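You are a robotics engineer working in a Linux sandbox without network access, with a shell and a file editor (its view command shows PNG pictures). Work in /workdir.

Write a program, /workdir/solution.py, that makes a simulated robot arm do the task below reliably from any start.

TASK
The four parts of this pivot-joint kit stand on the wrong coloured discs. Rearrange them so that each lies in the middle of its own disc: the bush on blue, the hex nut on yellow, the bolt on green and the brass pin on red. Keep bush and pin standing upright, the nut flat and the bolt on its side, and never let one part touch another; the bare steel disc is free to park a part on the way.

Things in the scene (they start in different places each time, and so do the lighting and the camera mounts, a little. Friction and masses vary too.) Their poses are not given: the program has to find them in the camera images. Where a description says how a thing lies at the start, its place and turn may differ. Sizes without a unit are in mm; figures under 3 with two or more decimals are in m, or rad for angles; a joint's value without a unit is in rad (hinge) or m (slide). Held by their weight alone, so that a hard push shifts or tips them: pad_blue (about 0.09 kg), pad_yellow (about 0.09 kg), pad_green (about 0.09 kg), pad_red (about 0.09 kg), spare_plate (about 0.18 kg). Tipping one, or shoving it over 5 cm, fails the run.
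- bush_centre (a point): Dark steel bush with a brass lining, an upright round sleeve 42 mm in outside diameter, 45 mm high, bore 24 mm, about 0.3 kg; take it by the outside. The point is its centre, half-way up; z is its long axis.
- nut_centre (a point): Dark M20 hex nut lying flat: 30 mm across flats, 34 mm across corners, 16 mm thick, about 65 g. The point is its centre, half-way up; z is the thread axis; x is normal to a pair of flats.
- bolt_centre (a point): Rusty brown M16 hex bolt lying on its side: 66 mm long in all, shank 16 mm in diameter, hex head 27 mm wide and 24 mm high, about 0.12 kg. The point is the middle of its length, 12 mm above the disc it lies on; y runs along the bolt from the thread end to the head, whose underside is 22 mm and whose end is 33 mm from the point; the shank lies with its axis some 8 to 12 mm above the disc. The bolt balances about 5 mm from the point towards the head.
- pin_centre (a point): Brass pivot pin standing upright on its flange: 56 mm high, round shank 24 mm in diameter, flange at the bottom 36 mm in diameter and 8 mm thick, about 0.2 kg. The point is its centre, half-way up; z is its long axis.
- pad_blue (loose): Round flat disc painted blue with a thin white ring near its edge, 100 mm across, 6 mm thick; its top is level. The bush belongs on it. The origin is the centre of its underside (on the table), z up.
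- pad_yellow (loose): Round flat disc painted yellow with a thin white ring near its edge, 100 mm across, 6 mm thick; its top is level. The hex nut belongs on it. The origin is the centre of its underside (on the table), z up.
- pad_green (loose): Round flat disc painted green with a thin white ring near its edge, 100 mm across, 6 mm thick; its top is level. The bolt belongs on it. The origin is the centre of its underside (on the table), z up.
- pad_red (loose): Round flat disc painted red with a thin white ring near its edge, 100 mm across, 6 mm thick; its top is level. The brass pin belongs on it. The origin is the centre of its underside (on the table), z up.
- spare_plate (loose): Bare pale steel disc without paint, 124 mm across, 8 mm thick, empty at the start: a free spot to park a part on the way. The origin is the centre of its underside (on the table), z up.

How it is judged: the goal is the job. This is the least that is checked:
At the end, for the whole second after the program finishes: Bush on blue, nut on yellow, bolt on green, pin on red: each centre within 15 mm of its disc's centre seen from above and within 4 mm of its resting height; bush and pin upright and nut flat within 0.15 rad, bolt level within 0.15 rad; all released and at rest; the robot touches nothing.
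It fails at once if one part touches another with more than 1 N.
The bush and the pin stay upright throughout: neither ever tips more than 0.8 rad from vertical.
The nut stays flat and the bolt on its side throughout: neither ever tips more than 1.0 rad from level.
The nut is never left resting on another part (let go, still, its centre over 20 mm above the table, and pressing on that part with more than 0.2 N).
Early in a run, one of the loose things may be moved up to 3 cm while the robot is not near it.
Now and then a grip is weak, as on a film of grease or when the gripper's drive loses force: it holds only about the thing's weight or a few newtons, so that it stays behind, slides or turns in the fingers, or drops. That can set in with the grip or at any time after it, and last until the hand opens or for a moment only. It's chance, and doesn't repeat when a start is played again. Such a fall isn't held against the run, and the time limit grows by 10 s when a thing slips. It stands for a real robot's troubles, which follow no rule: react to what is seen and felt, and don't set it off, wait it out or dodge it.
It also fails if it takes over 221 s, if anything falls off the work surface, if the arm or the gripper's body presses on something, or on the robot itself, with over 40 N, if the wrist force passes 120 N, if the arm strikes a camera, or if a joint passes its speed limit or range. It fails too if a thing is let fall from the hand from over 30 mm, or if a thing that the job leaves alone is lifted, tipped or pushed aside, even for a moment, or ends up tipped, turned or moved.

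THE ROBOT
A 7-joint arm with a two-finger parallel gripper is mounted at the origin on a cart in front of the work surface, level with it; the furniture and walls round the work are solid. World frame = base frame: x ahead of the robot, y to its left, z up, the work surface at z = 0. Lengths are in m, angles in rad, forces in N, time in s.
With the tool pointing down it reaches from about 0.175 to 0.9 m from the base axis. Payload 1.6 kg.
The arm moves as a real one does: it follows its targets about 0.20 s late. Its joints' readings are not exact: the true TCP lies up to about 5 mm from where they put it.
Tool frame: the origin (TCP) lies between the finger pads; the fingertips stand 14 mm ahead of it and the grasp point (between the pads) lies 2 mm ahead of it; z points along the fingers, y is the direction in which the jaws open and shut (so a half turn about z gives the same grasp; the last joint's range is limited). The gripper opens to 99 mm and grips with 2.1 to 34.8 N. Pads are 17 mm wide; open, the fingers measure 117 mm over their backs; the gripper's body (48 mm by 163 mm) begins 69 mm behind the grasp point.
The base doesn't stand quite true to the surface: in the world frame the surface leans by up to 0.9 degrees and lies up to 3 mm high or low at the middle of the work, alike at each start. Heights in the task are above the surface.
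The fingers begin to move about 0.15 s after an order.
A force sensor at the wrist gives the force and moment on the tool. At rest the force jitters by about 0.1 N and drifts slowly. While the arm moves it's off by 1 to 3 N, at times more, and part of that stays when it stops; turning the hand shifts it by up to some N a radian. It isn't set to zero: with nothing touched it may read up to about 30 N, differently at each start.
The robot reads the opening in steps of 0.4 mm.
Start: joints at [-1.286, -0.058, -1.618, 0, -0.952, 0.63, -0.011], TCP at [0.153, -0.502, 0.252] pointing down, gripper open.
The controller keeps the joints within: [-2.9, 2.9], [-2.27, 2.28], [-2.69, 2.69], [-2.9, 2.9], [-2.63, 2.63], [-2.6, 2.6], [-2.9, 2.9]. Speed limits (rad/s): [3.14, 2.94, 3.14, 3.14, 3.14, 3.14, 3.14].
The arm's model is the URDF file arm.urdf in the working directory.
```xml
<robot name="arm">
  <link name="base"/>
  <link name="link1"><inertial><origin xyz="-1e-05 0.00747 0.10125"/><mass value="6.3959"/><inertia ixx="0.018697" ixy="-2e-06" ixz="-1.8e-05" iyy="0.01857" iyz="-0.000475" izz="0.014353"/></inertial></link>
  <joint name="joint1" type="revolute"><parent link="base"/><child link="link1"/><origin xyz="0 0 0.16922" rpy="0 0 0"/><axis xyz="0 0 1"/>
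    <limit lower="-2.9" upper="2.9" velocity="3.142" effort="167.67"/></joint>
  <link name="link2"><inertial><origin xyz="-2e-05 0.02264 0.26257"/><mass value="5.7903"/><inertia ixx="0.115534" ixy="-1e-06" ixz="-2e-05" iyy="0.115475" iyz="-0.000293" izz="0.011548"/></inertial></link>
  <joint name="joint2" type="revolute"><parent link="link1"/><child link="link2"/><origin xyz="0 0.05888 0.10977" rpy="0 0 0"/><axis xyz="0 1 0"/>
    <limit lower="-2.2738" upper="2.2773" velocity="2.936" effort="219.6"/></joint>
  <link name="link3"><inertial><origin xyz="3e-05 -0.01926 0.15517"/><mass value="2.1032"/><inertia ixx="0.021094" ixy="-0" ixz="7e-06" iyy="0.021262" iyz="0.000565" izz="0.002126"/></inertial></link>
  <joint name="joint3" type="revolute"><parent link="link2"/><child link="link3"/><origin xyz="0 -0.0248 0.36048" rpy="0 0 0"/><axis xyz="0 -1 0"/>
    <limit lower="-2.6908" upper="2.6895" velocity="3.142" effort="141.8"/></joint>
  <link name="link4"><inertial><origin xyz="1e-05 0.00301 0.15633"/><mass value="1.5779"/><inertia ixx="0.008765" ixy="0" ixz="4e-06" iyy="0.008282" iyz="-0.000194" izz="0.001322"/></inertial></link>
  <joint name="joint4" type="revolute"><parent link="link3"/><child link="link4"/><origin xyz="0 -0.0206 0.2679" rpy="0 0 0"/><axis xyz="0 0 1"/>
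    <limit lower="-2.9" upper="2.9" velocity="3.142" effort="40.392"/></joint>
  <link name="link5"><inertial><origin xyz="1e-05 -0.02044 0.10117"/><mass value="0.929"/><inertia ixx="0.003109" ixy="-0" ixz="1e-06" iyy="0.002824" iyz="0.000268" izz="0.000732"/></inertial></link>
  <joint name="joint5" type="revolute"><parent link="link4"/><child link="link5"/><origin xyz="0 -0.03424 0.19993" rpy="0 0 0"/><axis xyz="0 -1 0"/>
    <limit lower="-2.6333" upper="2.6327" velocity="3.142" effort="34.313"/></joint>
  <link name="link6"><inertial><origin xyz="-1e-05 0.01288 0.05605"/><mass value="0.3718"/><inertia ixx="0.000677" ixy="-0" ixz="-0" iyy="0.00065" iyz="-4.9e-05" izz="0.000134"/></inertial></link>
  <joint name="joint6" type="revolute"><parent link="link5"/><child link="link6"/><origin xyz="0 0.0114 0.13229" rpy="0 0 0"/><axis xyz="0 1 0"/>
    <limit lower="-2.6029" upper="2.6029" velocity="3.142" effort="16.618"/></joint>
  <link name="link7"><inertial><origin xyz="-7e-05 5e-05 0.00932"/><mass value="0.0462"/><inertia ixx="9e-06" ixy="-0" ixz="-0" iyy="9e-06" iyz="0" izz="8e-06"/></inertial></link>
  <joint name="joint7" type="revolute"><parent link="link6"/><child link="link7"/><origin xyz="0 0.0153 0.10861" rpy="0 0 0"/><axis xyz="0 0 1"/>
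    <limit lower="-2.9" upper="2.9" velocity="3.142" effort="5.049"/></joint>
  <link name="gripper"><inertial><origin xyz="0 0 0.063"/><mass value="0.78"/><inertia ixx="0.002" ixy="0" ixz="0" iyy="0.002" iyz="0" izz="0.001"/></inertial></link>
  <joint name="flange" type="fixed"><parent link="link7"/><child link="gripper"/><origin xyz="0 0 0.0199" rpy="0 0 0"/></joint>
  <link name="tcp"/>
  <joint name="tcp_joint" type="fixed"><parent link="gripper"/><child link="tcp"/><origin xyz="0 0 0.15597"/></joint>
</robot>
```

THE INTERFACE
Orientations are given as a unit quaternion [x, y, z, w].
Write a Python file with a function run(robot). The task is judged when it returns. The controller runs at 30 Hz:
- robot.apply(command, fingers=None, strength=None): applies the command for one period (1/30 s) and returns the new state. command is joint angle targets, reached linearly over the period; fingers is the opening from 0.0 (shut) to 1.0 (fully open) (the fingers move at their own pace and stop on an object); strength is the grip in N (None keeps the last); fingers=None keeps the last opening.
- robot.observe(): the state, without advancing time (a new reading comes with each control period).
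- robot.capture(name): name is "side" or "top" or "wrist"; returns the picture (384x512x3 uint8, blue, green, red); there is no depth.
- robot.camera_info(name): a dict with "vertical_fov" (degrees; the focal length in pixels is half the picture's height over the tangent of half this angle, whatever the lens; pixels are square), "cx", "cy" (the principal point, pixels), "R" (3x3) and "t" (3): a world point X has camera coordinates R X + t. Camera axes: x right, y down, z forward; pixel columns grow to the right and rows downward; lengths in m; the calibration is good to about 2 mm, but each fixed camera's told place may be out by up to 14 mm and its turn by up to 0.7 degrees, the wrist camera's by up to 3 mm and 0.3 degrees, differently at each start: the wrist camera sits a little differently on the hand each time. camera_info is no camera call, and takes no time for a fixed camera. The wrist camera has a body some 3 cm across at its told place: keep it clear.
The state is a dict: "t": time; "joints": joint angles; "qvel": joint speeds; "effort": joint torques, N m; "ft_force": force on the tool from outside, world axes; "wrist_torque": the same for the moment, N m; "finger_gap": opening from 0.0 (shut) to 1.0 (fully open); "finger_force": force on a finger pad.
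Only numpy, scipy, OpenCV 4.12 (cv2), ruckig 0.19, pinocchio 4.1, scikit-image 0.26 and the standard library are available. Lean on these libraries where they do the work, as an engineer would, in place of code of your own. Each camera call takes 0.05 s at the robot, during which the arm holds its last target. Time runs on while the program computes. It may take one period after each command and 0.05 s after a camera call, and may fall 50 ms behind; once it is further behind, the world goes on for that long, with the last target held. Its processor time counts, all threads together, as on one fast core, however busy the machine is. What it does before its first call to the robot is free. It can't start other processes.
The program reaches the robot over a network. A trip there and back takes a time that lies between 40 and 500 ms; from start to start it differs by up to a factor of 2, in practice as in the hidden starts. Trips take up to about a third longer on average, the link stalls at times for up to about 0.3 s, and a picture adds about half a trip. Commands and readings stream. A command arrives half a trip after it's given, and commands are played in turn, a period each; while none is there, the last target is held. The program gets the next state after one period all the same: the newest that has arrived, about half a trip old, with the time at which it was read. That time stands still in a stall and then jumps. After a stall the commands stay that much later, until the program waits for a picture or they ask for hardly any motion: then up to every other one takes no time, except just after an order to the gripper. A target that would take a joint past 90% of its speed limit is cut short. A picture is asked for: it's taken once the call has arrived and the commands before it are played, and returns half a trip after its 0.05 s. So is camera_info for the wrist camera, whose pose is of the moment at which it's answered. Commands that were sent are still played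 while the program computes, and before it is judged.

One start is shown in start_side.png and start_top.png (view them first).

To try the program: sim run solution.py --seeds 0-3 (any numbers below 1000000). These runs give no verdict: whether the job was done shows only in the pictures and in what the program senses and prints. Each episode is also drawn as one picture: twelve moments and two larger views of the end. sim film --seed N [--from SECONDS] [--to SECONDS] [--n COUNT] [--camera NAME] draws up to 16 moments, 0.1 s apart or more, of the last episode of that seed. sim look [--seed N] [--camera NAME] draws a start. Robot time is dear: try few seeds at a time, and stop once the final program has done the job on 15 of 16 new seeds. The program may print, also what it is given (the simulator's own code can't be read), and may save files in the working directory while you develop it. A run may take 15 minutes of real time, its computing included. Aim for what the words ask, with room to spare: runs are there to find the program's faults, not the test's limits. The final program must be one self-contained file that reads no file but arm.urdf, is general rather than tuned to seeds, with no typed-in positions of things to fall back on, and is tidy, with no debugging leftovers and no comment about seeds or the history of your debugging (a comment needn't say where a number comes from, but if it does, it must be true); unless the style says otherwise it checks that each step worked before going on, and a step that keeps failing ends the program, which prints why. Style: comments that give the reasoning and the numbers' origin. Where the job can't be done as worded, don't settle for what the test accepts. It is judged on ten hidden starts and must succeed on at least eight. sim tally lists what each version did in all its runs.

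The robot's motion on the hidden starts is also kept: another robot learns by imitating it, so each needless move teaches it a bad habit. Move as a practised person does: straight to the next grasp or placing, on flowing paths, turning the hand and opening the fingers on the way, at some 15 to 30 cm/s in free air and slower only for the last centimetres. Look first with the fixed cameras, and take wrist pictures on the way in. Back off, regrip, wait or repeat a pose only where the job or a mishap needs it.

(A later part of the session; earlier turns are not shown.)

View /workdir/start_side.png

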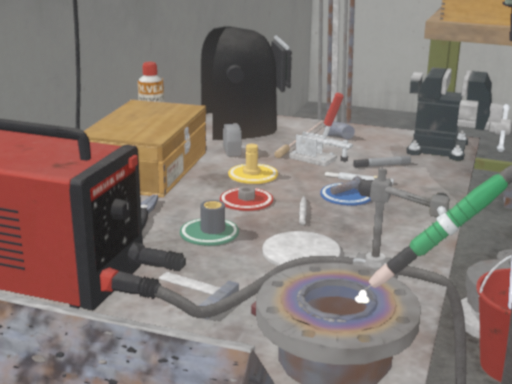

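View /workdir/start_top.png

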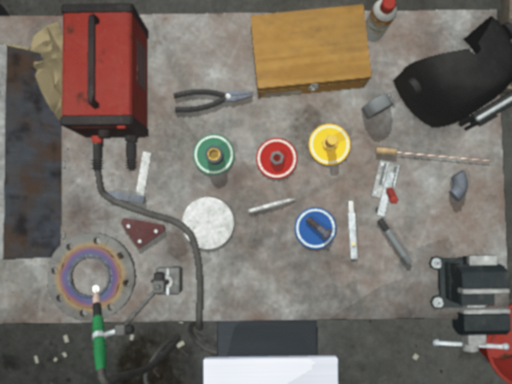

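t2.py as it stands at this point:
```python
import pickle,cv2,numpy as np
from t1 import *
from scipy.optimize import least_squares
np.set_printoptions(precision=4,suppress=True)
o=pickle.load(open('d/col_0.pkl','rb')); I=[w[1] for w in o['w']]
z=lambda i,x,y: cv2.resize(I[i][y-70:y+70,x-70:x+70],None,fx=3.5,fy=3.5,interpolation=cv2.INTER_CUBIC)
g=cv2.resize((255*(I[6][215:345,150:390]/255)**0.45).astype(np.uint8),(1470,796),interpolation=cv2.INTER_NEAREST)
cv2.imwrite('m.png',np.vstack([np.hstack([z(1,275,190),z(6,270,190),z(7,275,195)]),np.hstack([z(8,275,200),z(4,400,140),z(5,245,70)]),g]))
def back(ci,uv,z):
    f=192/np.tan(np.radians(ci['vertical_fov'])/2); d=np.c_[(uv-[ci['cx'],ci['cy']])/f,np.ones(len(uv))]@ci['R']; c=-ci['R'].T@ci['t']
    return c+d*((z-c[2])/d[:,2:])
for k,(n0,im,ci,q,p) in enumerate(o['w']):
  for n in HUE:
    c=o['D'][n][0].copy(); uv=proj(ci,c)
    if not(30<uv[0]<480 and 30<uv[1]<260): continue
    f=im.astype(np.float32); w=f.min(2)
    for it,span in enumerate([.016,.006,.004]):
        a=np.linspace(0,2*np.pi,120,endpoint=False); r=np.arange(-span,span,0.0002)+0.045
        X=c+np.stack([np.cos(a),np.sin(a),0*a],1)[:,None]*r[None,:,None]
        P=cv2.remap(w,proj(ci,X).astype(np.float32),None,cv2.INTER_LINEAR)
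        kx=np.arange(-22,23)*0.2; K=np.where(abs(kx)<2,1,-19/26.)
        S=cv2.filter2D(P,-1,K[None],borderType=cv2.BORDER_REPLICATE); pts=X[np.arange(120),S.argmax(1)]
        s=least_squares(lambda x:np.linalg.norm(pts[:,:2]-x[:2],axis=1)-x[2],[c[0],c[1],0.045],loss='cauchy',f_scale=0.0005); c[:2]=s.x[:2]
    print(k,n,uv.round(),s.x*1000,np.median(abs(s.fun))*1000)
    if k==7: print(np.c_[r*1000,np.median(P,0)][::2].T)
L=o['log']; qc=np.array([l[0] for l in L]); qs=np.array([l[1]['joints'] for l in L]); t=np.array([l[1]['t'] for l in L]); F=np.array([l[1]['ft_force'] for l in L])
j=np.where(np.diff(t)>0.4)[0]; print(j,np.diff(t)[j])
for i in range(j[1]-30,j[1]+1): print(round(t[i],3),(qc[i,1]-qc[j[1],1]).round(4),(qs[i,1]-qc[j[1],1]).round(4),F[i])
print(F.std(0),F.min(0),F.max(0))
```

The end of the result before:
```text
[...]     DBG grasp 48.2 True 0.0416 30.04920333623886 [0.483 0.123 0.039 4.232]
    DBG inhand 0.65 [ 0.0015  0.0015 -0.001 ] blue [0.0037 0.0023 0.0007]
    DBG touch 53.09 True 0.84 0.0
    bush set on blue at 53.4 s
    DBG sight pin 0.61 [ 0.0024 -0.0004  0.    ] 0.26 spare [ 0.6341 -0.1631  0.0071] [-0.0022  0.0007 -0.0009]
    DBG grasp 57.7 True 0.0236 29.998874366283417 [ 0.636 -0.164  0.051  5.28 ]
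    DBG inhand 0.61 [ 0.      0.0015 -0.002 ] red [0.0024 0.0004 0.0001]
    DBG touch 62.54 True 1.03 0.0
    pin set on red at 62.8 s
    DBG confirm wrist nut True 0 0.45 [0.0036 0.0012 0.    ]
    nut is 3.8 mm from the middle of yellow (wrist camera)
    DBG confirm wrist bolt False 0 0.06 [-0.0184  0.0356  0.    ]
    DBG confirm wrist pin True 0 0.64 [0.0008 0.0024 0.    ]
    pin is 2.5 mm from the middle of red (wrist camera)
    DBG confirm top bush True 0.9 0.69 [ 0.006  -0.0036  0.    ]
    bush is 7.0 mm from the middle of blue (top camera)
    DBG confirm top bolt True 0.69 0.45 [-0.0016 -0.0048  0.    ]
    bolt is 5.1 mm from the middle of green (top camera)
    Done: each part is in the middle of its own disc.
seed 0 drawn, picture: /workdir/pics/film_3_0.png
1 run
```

View /workdir/pics/film_3_0.png

```bash
cd /workdir; cat > show.py <<'E'
import pickle,cv2,numpy as np,sys
o=pickle.load(open(f'd/s{sys.argv[1]}.pkl','rb')); L=o['log']; T=[]
for k,(i,im,ci) in enumerate(o['pics']):
    im=im[70:340,106:406].copy(); cv2.putText(im,f'{k} t={L[max(i-1,0),0]:.1f}',(2,14),0,0.5,(0,255,255),1); T.append(im)
T+=[T[0]*0]*(-len(T)%5)
cv2.imwrite('m.png',np.vstack([np.hstack(T[i:i+5]) for i in range(0,len(T),5)]))
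E
cat > tr.py <<'E'
import pickle,numpy as np,sys
L=pickle.load(open(f'd/s{sys.argv[1]}.pkl','rb'))['log']; st=int(sys.argv[4]) if len(sys.argv)>4 else 1
for r in L[(L[:,0]>float(sys.argv[2]))&(L[:,0]<float(sys.argv[3]))][::st]:
    print(f'{r[0]:.2f} cmd {r[1]*1e3:.1f} {r[2]*1e3:.1f} {r[3]*1e3:.1f} op {r[5]*1e3:.0f} | {r[6]*1e3:.1f} {r[7]*1e3:.1f} {r[8]*1e3:.2f} F {r[9]:.1f} {r[10]:.1f} {r[11]:.2f} gap {r[12]*1e3:.1f} ff {r[13]:.1f}')
E
python show.py 0; python tr.py 0 5.2 13 2; echo; python tr.py 0 52 54.2 2; python -c "
import pickle
o=pickle.load(open('d/col_0.pkl','rb'));print({k:v for k,v in o['w'][0][2].items() if k not in 'Rt'})"
```

View /workdir/m.png

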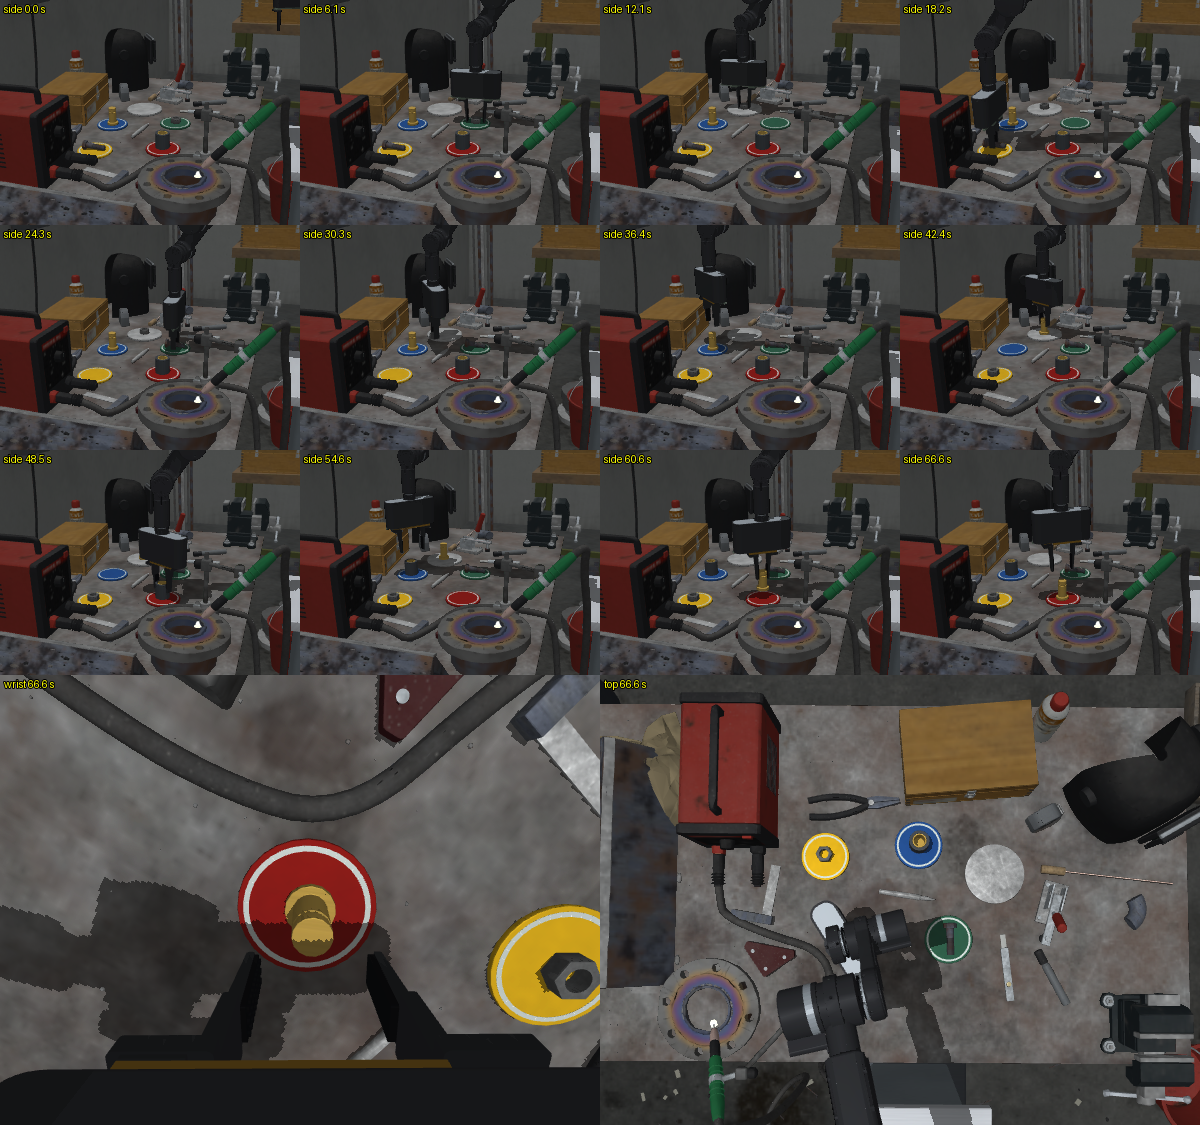

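```text
5.22 cmd 492.9 -65.1 27.2 op 56 | 497.6 -68.9 96.73 F 5.2 3.9 -9.02 gap 56.1 ff 0.0
5.31 cmd 492.9 -65.1 23.5 op 56 | 496.3 -67.8 89.05 F 4.7 4.0 -10.21 gap 56.1 ff 0.0
5.36 cmd 492.9 -65.1 21.6 op 56 | 495.6 -67.1 83.36 F 4.2 5.5 -8.52 gap 56.1 ff 0.0
5.44 cmd 492.9 -65.1 20.9 op 56 | 494.5 -66.2 72.35 F 3.9 5.3 -8.56 gap 56.1 ff 0.0
5.51 cmd 492.9 -65.1 20.8 op 56 | 493.8 -65.6 62.67 F 3.8 3.9 -8.31 gap 56.1 ff 0.0
5.58 cmd 492.9 -65.1 20.8 op 49 | 493.1 -65.3 52.91 F 3.7 5.1 -8.34 gap 56.1 ff 0.0
5.64 cmd 492.9 -65.1 20.8 op 43 | 492.6 -65.1 43.70 F 3.4 5.0 -9.43 gap 56.1 ff 0.0
5.70 cmd 492.9 -65.1 20.8 op 36 | 492.2 -65.0 36.59 F 4.5 4.6 -8.69 gap 56.1 ff 0.0
5.76 cmd 492.9 -65.1 20.8 op 29 | 492.0 -65.0 30.82 F 4.9 4.0 -9.18 gap 56.1 ff 0.0
5.84 cmd 492.9 -65.1 20.8 op 0 | 492.0 -65.0 25.33 F 5.0 4.4 -10.05 gap 56.1 ff 0.0
5.91 cmd 492.9 -65.1 20.8 op 0 | 492.3 -65.0 23.06 F 4.9 4.8 -9.40 gap 56.1 ff 0.0
5.96 cmd 492.9 -65.1 20.8 op 0 | 492.7 -65.1 22.28 F 4.9 5.3 -9.46 gap 56.1 ff 0.0
6.04 cmd 492.9 -65.1 20.8 op 0 | 493.2 -65.1 21.92 F 4.9 4.9 -9.15 gap 55.0 ff 0.0
6.11 cmd 492.9 -65.1 20.8 op 0 | 493.4 -65.2 21.87 F 4.6 5.0 -9.10 gap 49.5 ff 0.0
6.17 cmd 492.9 -65.1 20.8 op 0 | 493.5 -65.2 21.78 F 4.5 5.0 -9.14 gap 43.2 ff 0.0
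6.22 cmd 492.9 -65.1 20.8 op 0 | 493.4 -65.2 21.66 F 4.4 4.9 -9.41 gap 38.5 ff 0.0
6.28 cmd 492.9 -65.1 20.8 op 0 | 493.3 -65.1 21.47 F 4.1 5.1 -9.42 gap 33.0 ff 0.0
6.37 cmd 492.9 -65.1 20.8 op 0 | 493.3 -65.1 21.36 F 3.7 5.2 -5.00 gap 29.4 ff 30.0
6.44 cmd 492.9 -65.1 21.1 op 0 | 493.3 -65.1 21.36 F 3.7 5.4 -5.20 gap 29.4 ff 30.0
6.51 cmd 492.9 -65.1 22.3 op 0 | 493.3 -65.1 21.36 F 3.5 5.1 -4.37 gap 29.4 ff 30.0
6.57 cmd 492.9 -65.1 25.0 op 0 | 493.3 -65.1 21.35 F 3.5 5.1 -3.52 gap 29.4 ff 30.0
6.64 cmd 492.9 -65.1 29.3 op 0 | 493.3 -65.1 21.35 F 3.7 5.2 -3.02 gap 29.4 ff 30.0
6.70 cmd 492.9 -65.1 34.8 op 0 | 493.3 -65.1 21.35 F 3.5 5.3 -3.16 gap 29.4 ff 30.0
6.78 cmd 492.9 -65.1 40.8 op 0 | 493.3 -65.1 21.35 F 3.6 5.1 -3.09 gap 29.4 ff 30.0
6.83 cmd 492.9 -65.1 46.9 op 0 | 493.3 -65.1 21.35 F 3.2 5.4 -3.02 gap 29.4 ff 30.0
6.91 cmd 493.2 -65.3 52.3 op 0 | 493.3 -65.1 21.35 F 3.4 5.4 -3.28 gap 29.4 ff 30.0
6.97 cmd 494.2 -66.0 56.7 op 0 | 493.2 -65.1 21.38 F 5.1 5.1 -8.83 gap 29.4 ff 30.0
7.04 cmd 496.5 -67.7 59.3 op 0 | 492.1 -65.0 21.64 F 4.6 4.9 -10.06 gap 29.4 ff 30.0
7.09 cmd 500.5 -70.6 60.5 op 0 | 491.3 -64.9 22.76 F 4.0 5.4 -10.11 gap 29.4 ff 30.0
7.17 cmd 506.4 -74.8 60.8 op 0 | 491.4 -64.9 27.23 F 4.0 5.6 -9.91 gap 29.4 ff 30.0
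7.24 cmd 514.2 -80.4 60.8 op 0 | 492.1 -65.0 32.68 F 4.8 5.7 -10.99 gap 29.4 ff 30.0
7.29 cmd 523.7 -87.3 60.8 op 0 | 492.6 -65.0 37.31 F 4.0 5.0 -10.57 gap 29.4 ff 30.0
7.38 cmd 534.4 -95.0 60.8 op 0 | 493.4 -65.2 45.11 F 5.3 5.3 -10.06 gap 29.4 ff 30.0
7.44 cmd 545.9 -103.2 60.8 op 0 | 494.1 -65.3 50.74 F 3.8 6.4 -10.25 gap 29.4 ff 30.0
7.51 cmd 557.6 -111.6 60.8 op 0 | 495.4 -65.8 55.29 F 4.0 5.6 -10.04 gap 29.4 ff 30.0
7.58 cmd 569.3 -120.0 60.8 op 0 | 497.7 -67.4 58.55 F 4.8 5.7 -10.60 gap 29.4 ff 30.0
7.64 cmd 580.9 -128.4 60.8 op 0 | 501.3 -70.1 60.50 F 3.8 5.0 -10.07 gap 29.4 ff 30.0
7.70 cmd 592.0 -136.4 60.7 op 0 | 505.8 -73.5 61.18 F 3.9 5.9 -10.59 gap 29.4 ff 30.0
7.76 cmd 602.2 -143.7 60.1 op 0 | 511.5 -77.8 61.25 F 3.6 5.9 -9.10 gap 29.4 ff 30.0
7.84 cmd 610.9 -150.0 58.3 op 0 | 521.7 -85.4 61.04 F 4.9 5.7 -9.60 gap 29.4 ff 30.0
7.91 cmd 617.8 -154.9 55.7 op 0 | 531.5 -92.5 60.88 F 3.7 7.5 -8.40 gap 29.4 ff 30.0
7.97 cmd 622.8 -158.5 52.9 op 0 | 540.9 -99.2 60.76 F 4.3 5.5 -9.66 gap 29.4 ff 30.0
8.04 cmd 625.8 -160.7 50.3 op 0 | 553.5 -108.3 60.55 F 3.8 5.3 -10.68 gap 29.4 ff 30.0
8.11 cmd 627.4 -161.8 48.6 op 0 | 564.9 -116.5 60.35 F 4.2 4.8 -8.82 gap 29.4 ff 30.0
8.18 cmd 628.0 -162.2 47.9 op 0 | 576.3 -124.8 60.12 F 3.3 6.2 -9.64 gap 29.4 ff 30.0
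8.23 cmd 628.1 -162.3 47.8 op 0 | 586.1 -131.8 59.79 F 4.5 5.4 -8.72 gap 29.4 ff 30.0
8.30 cmd 628.1 -162.3 47.8 op 0 | 596.5 -139.4 58.98 F 5.8 4.2 -9.67 gap 29.4 ff 30.0
8.37 cmd 628.1 -162.3 47.8 op 0 | 605.8 -146.0 57.41 F 4.0 3.1 -10.04 gap 29.4 ff 30.0
8.44 cmd 628.1 -162.3 47.8 op 0 | 614.1 -152.1 54.70 F 3.9 4.0 -9.88 gap 29.4 ff 30.0
9.08 cmd 628.2 -162.3 47.8 op 0 | 628.2 -162.2 48.55 F 4.1 4.9 -9.82 gap 29.4 ff 30.0
9.15 cmd 629.0 -162.0 47.6 op 0 | 628.1 -162.2 48.26 F 4.6 4.9 -9.93 gap 29.4 ff 30.0
9.21 cmd 630.4 -161.4 47.0 op 0 | 628.1 -162.3 48.07 F 4.2 4.7 -10.21 gap 29.4 ff 30.0
9.28 cmd 631.9 -160.8 46.0 op 0 | 628.1 -162.3 47.93 F 4.6 5.0 -9.95 gap 29.4 ff 30.0
9.34 cmd 632.7 -160.5 44.3 op 0 | 628.1 -162.3 47.88 F 4.6 5.1 -10.03 gap 29.4 ff 30.0
9.42 cmd 632.8 -160.5 42.0 op 0 | 628.1 -162.3 47.86 F 4.6 5.1 -9.99 gap 29.4 ff 30.0
9.45 cmd 632.8 -160.5 39.5 op 0 | 628.1 -162.3 47.85 F 4.6 5.1 -10.02 gap 29.4 ff 30.0
9.55 cmd 632.8 -160.5 36.7 op 0 | 628.2 -162.4 47.85 F 4.6 5.1 -9.93 gap 29.4 ff 30.0
9.61 cmd 632.8 -160.5 34.0 op 0 | 628.4 -162.4 47.84 F 4.9 4.9 -9.50 gap 29.4 ff 30.0
9.68 cmd 632.8 -160.5 31.4 op 0 | 629.1 -162.5 47.72 F 4.6 4.5 -9.46 gap 29.4 ff 30.0
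9.74 cmd 632.8 -160.5 29.2 op 0 | 630.2 -162.3 47.27 F 4.3 4.9 -9.85 gap 29.4 ff 30.0
9.80 cmd 632.8 -160.5 27.5 op 0 | 631.3 -161.9 46.45 F 4.5 5.2 -9.79 gap 29.4 ff 30.0
9.88 cmd 632.8 -160.5 26.4 op 0 | 632.3 -161.3 44.54 F 4.4 4.7 -10.03 gap 29.4 ff 30.0
9.95 cmd 632.8 -160.5 25.8 op 0 | 632.8 -161.0 42.76 F 4.4 5.4 -10.01 gap 29.4 ff 30.0
10.01 cmd 632.8 -160.5 25.6 op 0 | 633.2 -160.9 41.00 F 4.2 5.6 -10.49 gap 29.4 ff 30.0
10.06 cmd 632.8 -160.5 25.6 op 0 | 633.3 -160.8 39.18 F 4.9 6.0 -9.83 gap 29.4 ff 30.0
10.15 cmd 632.8 -160.5 25.6 op 0 | 633.0 -160.7 35.42 F 4.7 6.0 -10.65 gap 29.4 ff 30.0
10.22 cmd 632.8 -160.5 25.6 op 0 | 632.8 -160.6 32.74 F 3.8 5.4 -9.95 gap 29.4 ff 30.0
10.28 cmd 632.8 -160.5 25.6 op 0 | 632.7 -160.5 30.37 F 4.3 4.8 -10.15 gap 29.4 ff 30.0
10.32 cmd 632.8 -160.5 25.6 op 0 | 632.6 -160.5 29.13 F 4.9 4.9 -9.98 gap 29.4 ff 30.0
10.41 cmd 632.8 -160.5 25.6 op 0 | 632.6 -160.5 27.29 F 4.0 5.3 -9.80 gap 29.4 ff 30.0
10.47 cmd 632.8 -160.5 25.6 op 0 | 632.6 -160.5 26.46 F 4.8 4.9 -9.81 gap 29.4 ff 30.0
10.54 cmd 632.8 -160.5 25.6 op 0 | 632.7 -160.5 26.08 F 4.9 5.0 -9.86 gap 29.4 ff 30.0
10.62 cmd 632.8 -160.5 25.6 op 0 | 632.9 -160.5 25.97 F 4.6 5.0 -9.82 gap 29.4 ff 30.0
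10.68 cmd 632.8 -160.5 25.6 op 0 | 632.9 -160.5 25.96 F 4.8 5.2 -9.72 gap 29.4 ff 30.0
10.75 cmd 632.8 -160.5 25.6 op 0 | 633.0 -160.5 25.94 F 4.3 5.2 -9.87 gap 29.4 ff 30.0
10.82 cmd 632.8 -160.5 25.6 op 0 | 632.9 -160.5 25.89 F 4.5 5.0 -10.01 gap 29.4 ff 30.0
10.88 cmd 632.8 -160.5 25.6 op 0 | 632.9 -160.5 25.82 F 4.6 5.1 -9.63 gap 29.4 ff 30.0
10.93 cmd 632.8 -160.5 25.5 op 0 | 632.9 -160.5 25.77 F 4.8 4.9 -10.03 gap 29.4 ff 30.0
11.02 cmd 632.8 -160.5 25.3 op 0 | 632.8 -160.5 25.69 F 4.7 5.0 -9.96 gap 29.4 ff 30.0
11.08 cmd 632.8 -160.5 25.1 op 0 | 632.8 -160.5 25.66 F 4.7 4.9 -10.10 gap 29.4 ff 30.0
11.14 cmd 632.8 -160.5 24.9 op 0 | 632.8 -160.5 25.64 F 4.3 4.9 -9.80 gap 29.4 ff 30.0
11.21 cmd 632.8 -160.5 24.7 op 0 | 632.8 -160.5 25.63 F 4.6 5.2 -10.04 gap 29.4 ff 30.0
11.27 cmd 632.8 -160.5 24.5 op 0 | 632.8 -160.5 25.63 F 4.6 5.2 -9.92 gap 29.4 ff 30.0
11.35 cmd 632.8 -160.5 24.3 op 0 | 632.8 -160.5 25.62 F 4.6 5.1 -9.97 gap 29.4 ff 30.0
11.41 cmd 632.8 -160.5 24.1 op 0 | 632.8 -160.5 25.60 F 4.7 4.8 -9.98 gap 29.4 ff 30.0
11.48 cmd 632.8 -160.5 23.9 op 0 | 632.8 -160.5 25.50 F 4.6 5.2 -10.18 gap 29.4 ff 30.0
11.55 cmd 632.8 -160.5 23.7 op 0 | 632.8 -160.5 25.33 F 4.8 5.3 -9.87 gap 29.4 ff 30.0
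11.60 cmd 632.8 -160.5 23.5 op 0 | 632.8 -160.5 25.17 F 4.4 5.1 -9.93 gap 29.4 ff 30.0
11.68 cmd 632.8 -160.5 23.3 op 0 | 632.8 -160.4 24.93 F 4.5 4.7 -9.75 gap 29.4 ff 30.0
11.75 cmd 632.8 -160.5 23.1 op 0 | 632.8 -160.5 24.71 F 4.7 4.7 -9.83 gap 29.4 ff 30.0
11.82 cmd 632.8 -160.5 22.9 op 0 | 632.8 -160.4 24.53 F 4.6 4.8 -10.08 gap 29.4 ff 30.0
11.88 cmd 632.8 -160.5 22.7 op 0 | 632.8 -160.4 24.34 F 4.4 4.9 -10.10 gap 29.4 ff 30.0
11.95 cmd 632.8 -160.5 22.5 op 0 | 632.8 -160.5 24.15 F 5.0 4.9 -10.23 gap 29.4 ff 30.0
12.01 cmd 632.8 -160.5 22.3 op 0 | 632.8 -160.5 24.06 F 4.2 4.9 -7.61 gap 29.4 ff 30.0
12.08 cmd 632.8 -160.5 22.2 op 33 | 633.0 -160.5 24.06 F 4.4 5.1 -8.00 gap 29.4 ff 30.0
12.12 cmd 632.8 -160.5 22.2 op 39 | 633.1 -160.5 24.06 F 4.3 5.0 -6.71 gap 29.4 ff 30.0
12.22 cmd 632.8 -160.5 22.2 op 46 | 633.2 -160.6 24.05 F 3.6 5.4 -5.00 gap 29.4 ff 30.0
12.28 cmd 632.8 -160.5 22.2 op 53 | 633.3 -160.6 24.04 F 3.6 5.3 -3.72 gap 29.4 ff 30.0
12.33 cmd 632.8 -160.5 22.2 op 56 | 633.4 -160.6 24.03 F 3.5 5.6 -2.26 gap 29.4 ff 30.0
12.41 cmd 632.8 -160.5 22.6 op 56 | 633.5 -160.6 24.03 F 2.9 5.6 -1.82 gap 29.4 ff 30.0
12.48 cmd 632.8 -160.5 23.9 op 56 | 633.6 -160.7 24.03 F 2.9 5.7 -0.58 gap 29.4 ff 30.0
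12.55 cmd 632.8 -160.5 26.8 op 56 | 633.7 -160.7 24.02 F 2.9 5.6 -0.11 gap 29.4 ff 30.0
12.62 cmd 632.8 -160.5 32.0 op 56 | 633.5 -160.6 23.44 F 4.7 5.3 -8.32 gap 33.0 ff 0.0
12.68 cmd 632.8 -160.4 39.4 op 56 | 632.7 -160.4 22.25 F 4.3 4.8 -9.66 gap 38.9 ff 0.0
12.75 cmd 632.9 -160.0 48.4 op 56 | 632.2 -160.3 21.56 F 4.1 4.9 -9.06 gap 45.1 ff 0.0
12.81 cmd 633.1 -158.3 58.4 op 56 | 632.2 -160.3 21.42 F 4.9 5.5 -9.23 gap 50.6 ff 0.0
12.88 cmd 633.6 -154.5 68.8 op 56 | 632.2 -160.3 21.42 F 4.7 5.2 -9.17 gap 55.0 ff 0.0
12.95 cmd 634.4 -147.8 78.8 op 56 | 632.2 -160.3 21.59 F 4.6 4.9 -9.29 gap 55.7 ff 0.0

52.02 cmd 694.0 -3.0 44.5 op 0 | 692.6 -4.9 63.55 F 3.9 -8.3 -11.90 gap 41.6 ff 30.0
52.08 cmd 694.0 -3.0 42.5 op 0 | 693.4 -4.3 62.55 F 3.7 -8.0 -12.03 gap 41.6 ff 30.0
52.13 cmd 694.0 -3.0 41.1 op 0 | 693.8 -4.0 61.29 F 4.0 -8.3 -11.52 gap 41.6 ff 30.0
52.23 cmd 694.0 -3.0 40.3 op 0 | 694.4 -3.5 58.71 F 3.9 -7.3 -12.04 gap 41.6 ff 30.0
52.28 cmd 694.0 -3.0 40.0 op 0 | 694.5 -3.3 56.65 F 4.0 -8.4 -11.86 gap 41.6 ff 30.0
52.35 cmd 694.0 -3.0 39.9 op 0 | 694.4 -3.2 53.88 F 3.7 -8.4 -12.39 gap 41.6 ff 30.0
52.42 cmd 694.0 -3.0 39.9 op 0 | 694.1 -3.2 50.57 F 3.9 -9.1 -11.21 gap 41.6 ff 30.0
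52.49 cmd 694.0 -3.0 39.9 op 0 | 694.0 -3.1 47.74 F 4.4 -8.8 -11.90 gap 41.6 ff 30.0
52.55 cmd 694.0 -3.0 39.9 op 0 | 693.9 -3.1 45.51 F 4.5 -9.1 -11.85 gap 41.6 ff 30.0
52.62 cmd 694.0 -3.0 39.9 op 0 | 693.8 -3.1 43.39 F 4.2 -8.2 -11.81 gap 41.6 ff 30.0
52.69 cmd 694.0 -3.0 39.9 op 0 | 693.8 -3.1 41.69 F 4.6 -8.3 -12.42 gap 41.6 ff 30.0
52.75 cmd 694.0 -3.0 39.9 op 0 | 693.9 -3.1 40.89 F 4.1 -8.0 -12.59 gap 41.6 ff 30.0
52.83 cmd 694.0 -3.0 39.9 op 0 | 694.1 -3.0 40.74 F 3.9 -8.5 -9.39 gap 41.6 ff 30.0
52.89 cmd 694.0 -3.0 39.9 op 0 | 694.3 -3.0 40.74 F 3.7 -8.3 -9.75 gap 41.6 ff 30.0
52.96 cmd 694.0 -3.0 39.9 op 0 | 694.4 -3.0 40.71 F 3.4 -8.4 -8.38 gap 41.6 ff 30.0
53.02 cmd 694.0 -3.0 39.9 op 0 | 694.4 -3.0 40.71 F 3.3 -8.4 -8.16 gap 41.6 ff 30.0
53.09 cmd 694.0 -3.0 39.9 op 0 | 694.4 -3.0 40.70 F 3.2 -8.1 -7.90 gap 41.6 ff 30.0
53.16 cmd 694.0 -3.0 39.9 op 48 | 694.4 -3.0 40.69 F 3.1 -8.3 -6.86 gap 41.6 ff 30.0
53.20 cmd 694.0 -3.0 39.9 op 55 | 694.4 -3.0 40.68 F 3.0 -8.3 -6.69 gap 41.6 ff 30.0
53.28 cmd 694.0 -3.0 39.9 op 61 | 694.4 -3.0 40.67 F 2.9 -8.1 -5.52 gap 41.6 ff 30.0
53.36 cmd 694.0 -3.0 39.9 op 68 | 694.4 -3.0 40.66 F 2.6 -8.2 -4.66 gap 41.6 ff 30.0
53.42 cmd 694.0 -3.0 40.0 op 68 | 694.4 -3.0 40.65 F 2.4 -8.0 -3.86 gap 41.6 ff 30.0
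53.48 cmd 694.0 -3.0 40.7 op 68 | 694.4 -3.0 40.65 F 2.3 -8.4 -3.41 gap 41.6 ff 30.0
53.56 cmd 694.0 -3.0 42.6 op 68 | 694.4 -3.0 40.65 F 2.3 -8.4 -3.60 gap 41.6 ff 30.0
53.62 cmd 694.0 -3.0 46.4 op 68 | 694.4 -3.0 40.54 F 4.1 -8.2 -9.12 gap 42.8 ff 0.0
53.68 cmd 694.0 -3.0 52.3 op 68 | 694.3 -3.0 39.99 F 4.4 -7.9 -9.11 gap 47.1 ff 0.0
53.75 cmd 694.0 -3.0 59.8 op 68 | 693.9 -3.0 39.37 F 3.8 -8.4 -9.14 gap 53.4 ff 0.0
53.83 cmd 694.0 -3.0 68.1 op 68 | 693.7 -3.0 39.09 F 4.0 -8.7 -9.38 gap 60.4 ff 0.0
53.89 cmd 693.8 -3.5 76.8 op 68 | 693.7 -3.0 39.08 F 4.1 -8.5 -9.01 gap 65.9 ff 0.0
53.96 cmd 693.2 -5.1 85.1 op 68 | 693.7 -3.0 39.07 F 4.0 -8.5 -9.25 gap 67.5 ff 0.0
54.02 cmd 691.8 -8.8 92.5 op 68 | 693.1 -3.0 39.39 F 3.8 -8.2 -9.41 gap 67.9 ff 0.0
54.07 cmd 689.4 -15.1 98.4 op 68 | 692.8 -3.0 40.29 F 3.8 -8.8 -9.03 gap 67.9 ff 0.0
54.14 cmd 685.9 -24.3 102.2 op 68 | 692.7 -3.0 43.95 F 3.9 -9.8 -9.57 gap 67.9 ff 0.0
{'vertical_fov': 64.70559937894271, 'cx': 256.23839305358337, 'cy': 187.82196962712686}
```

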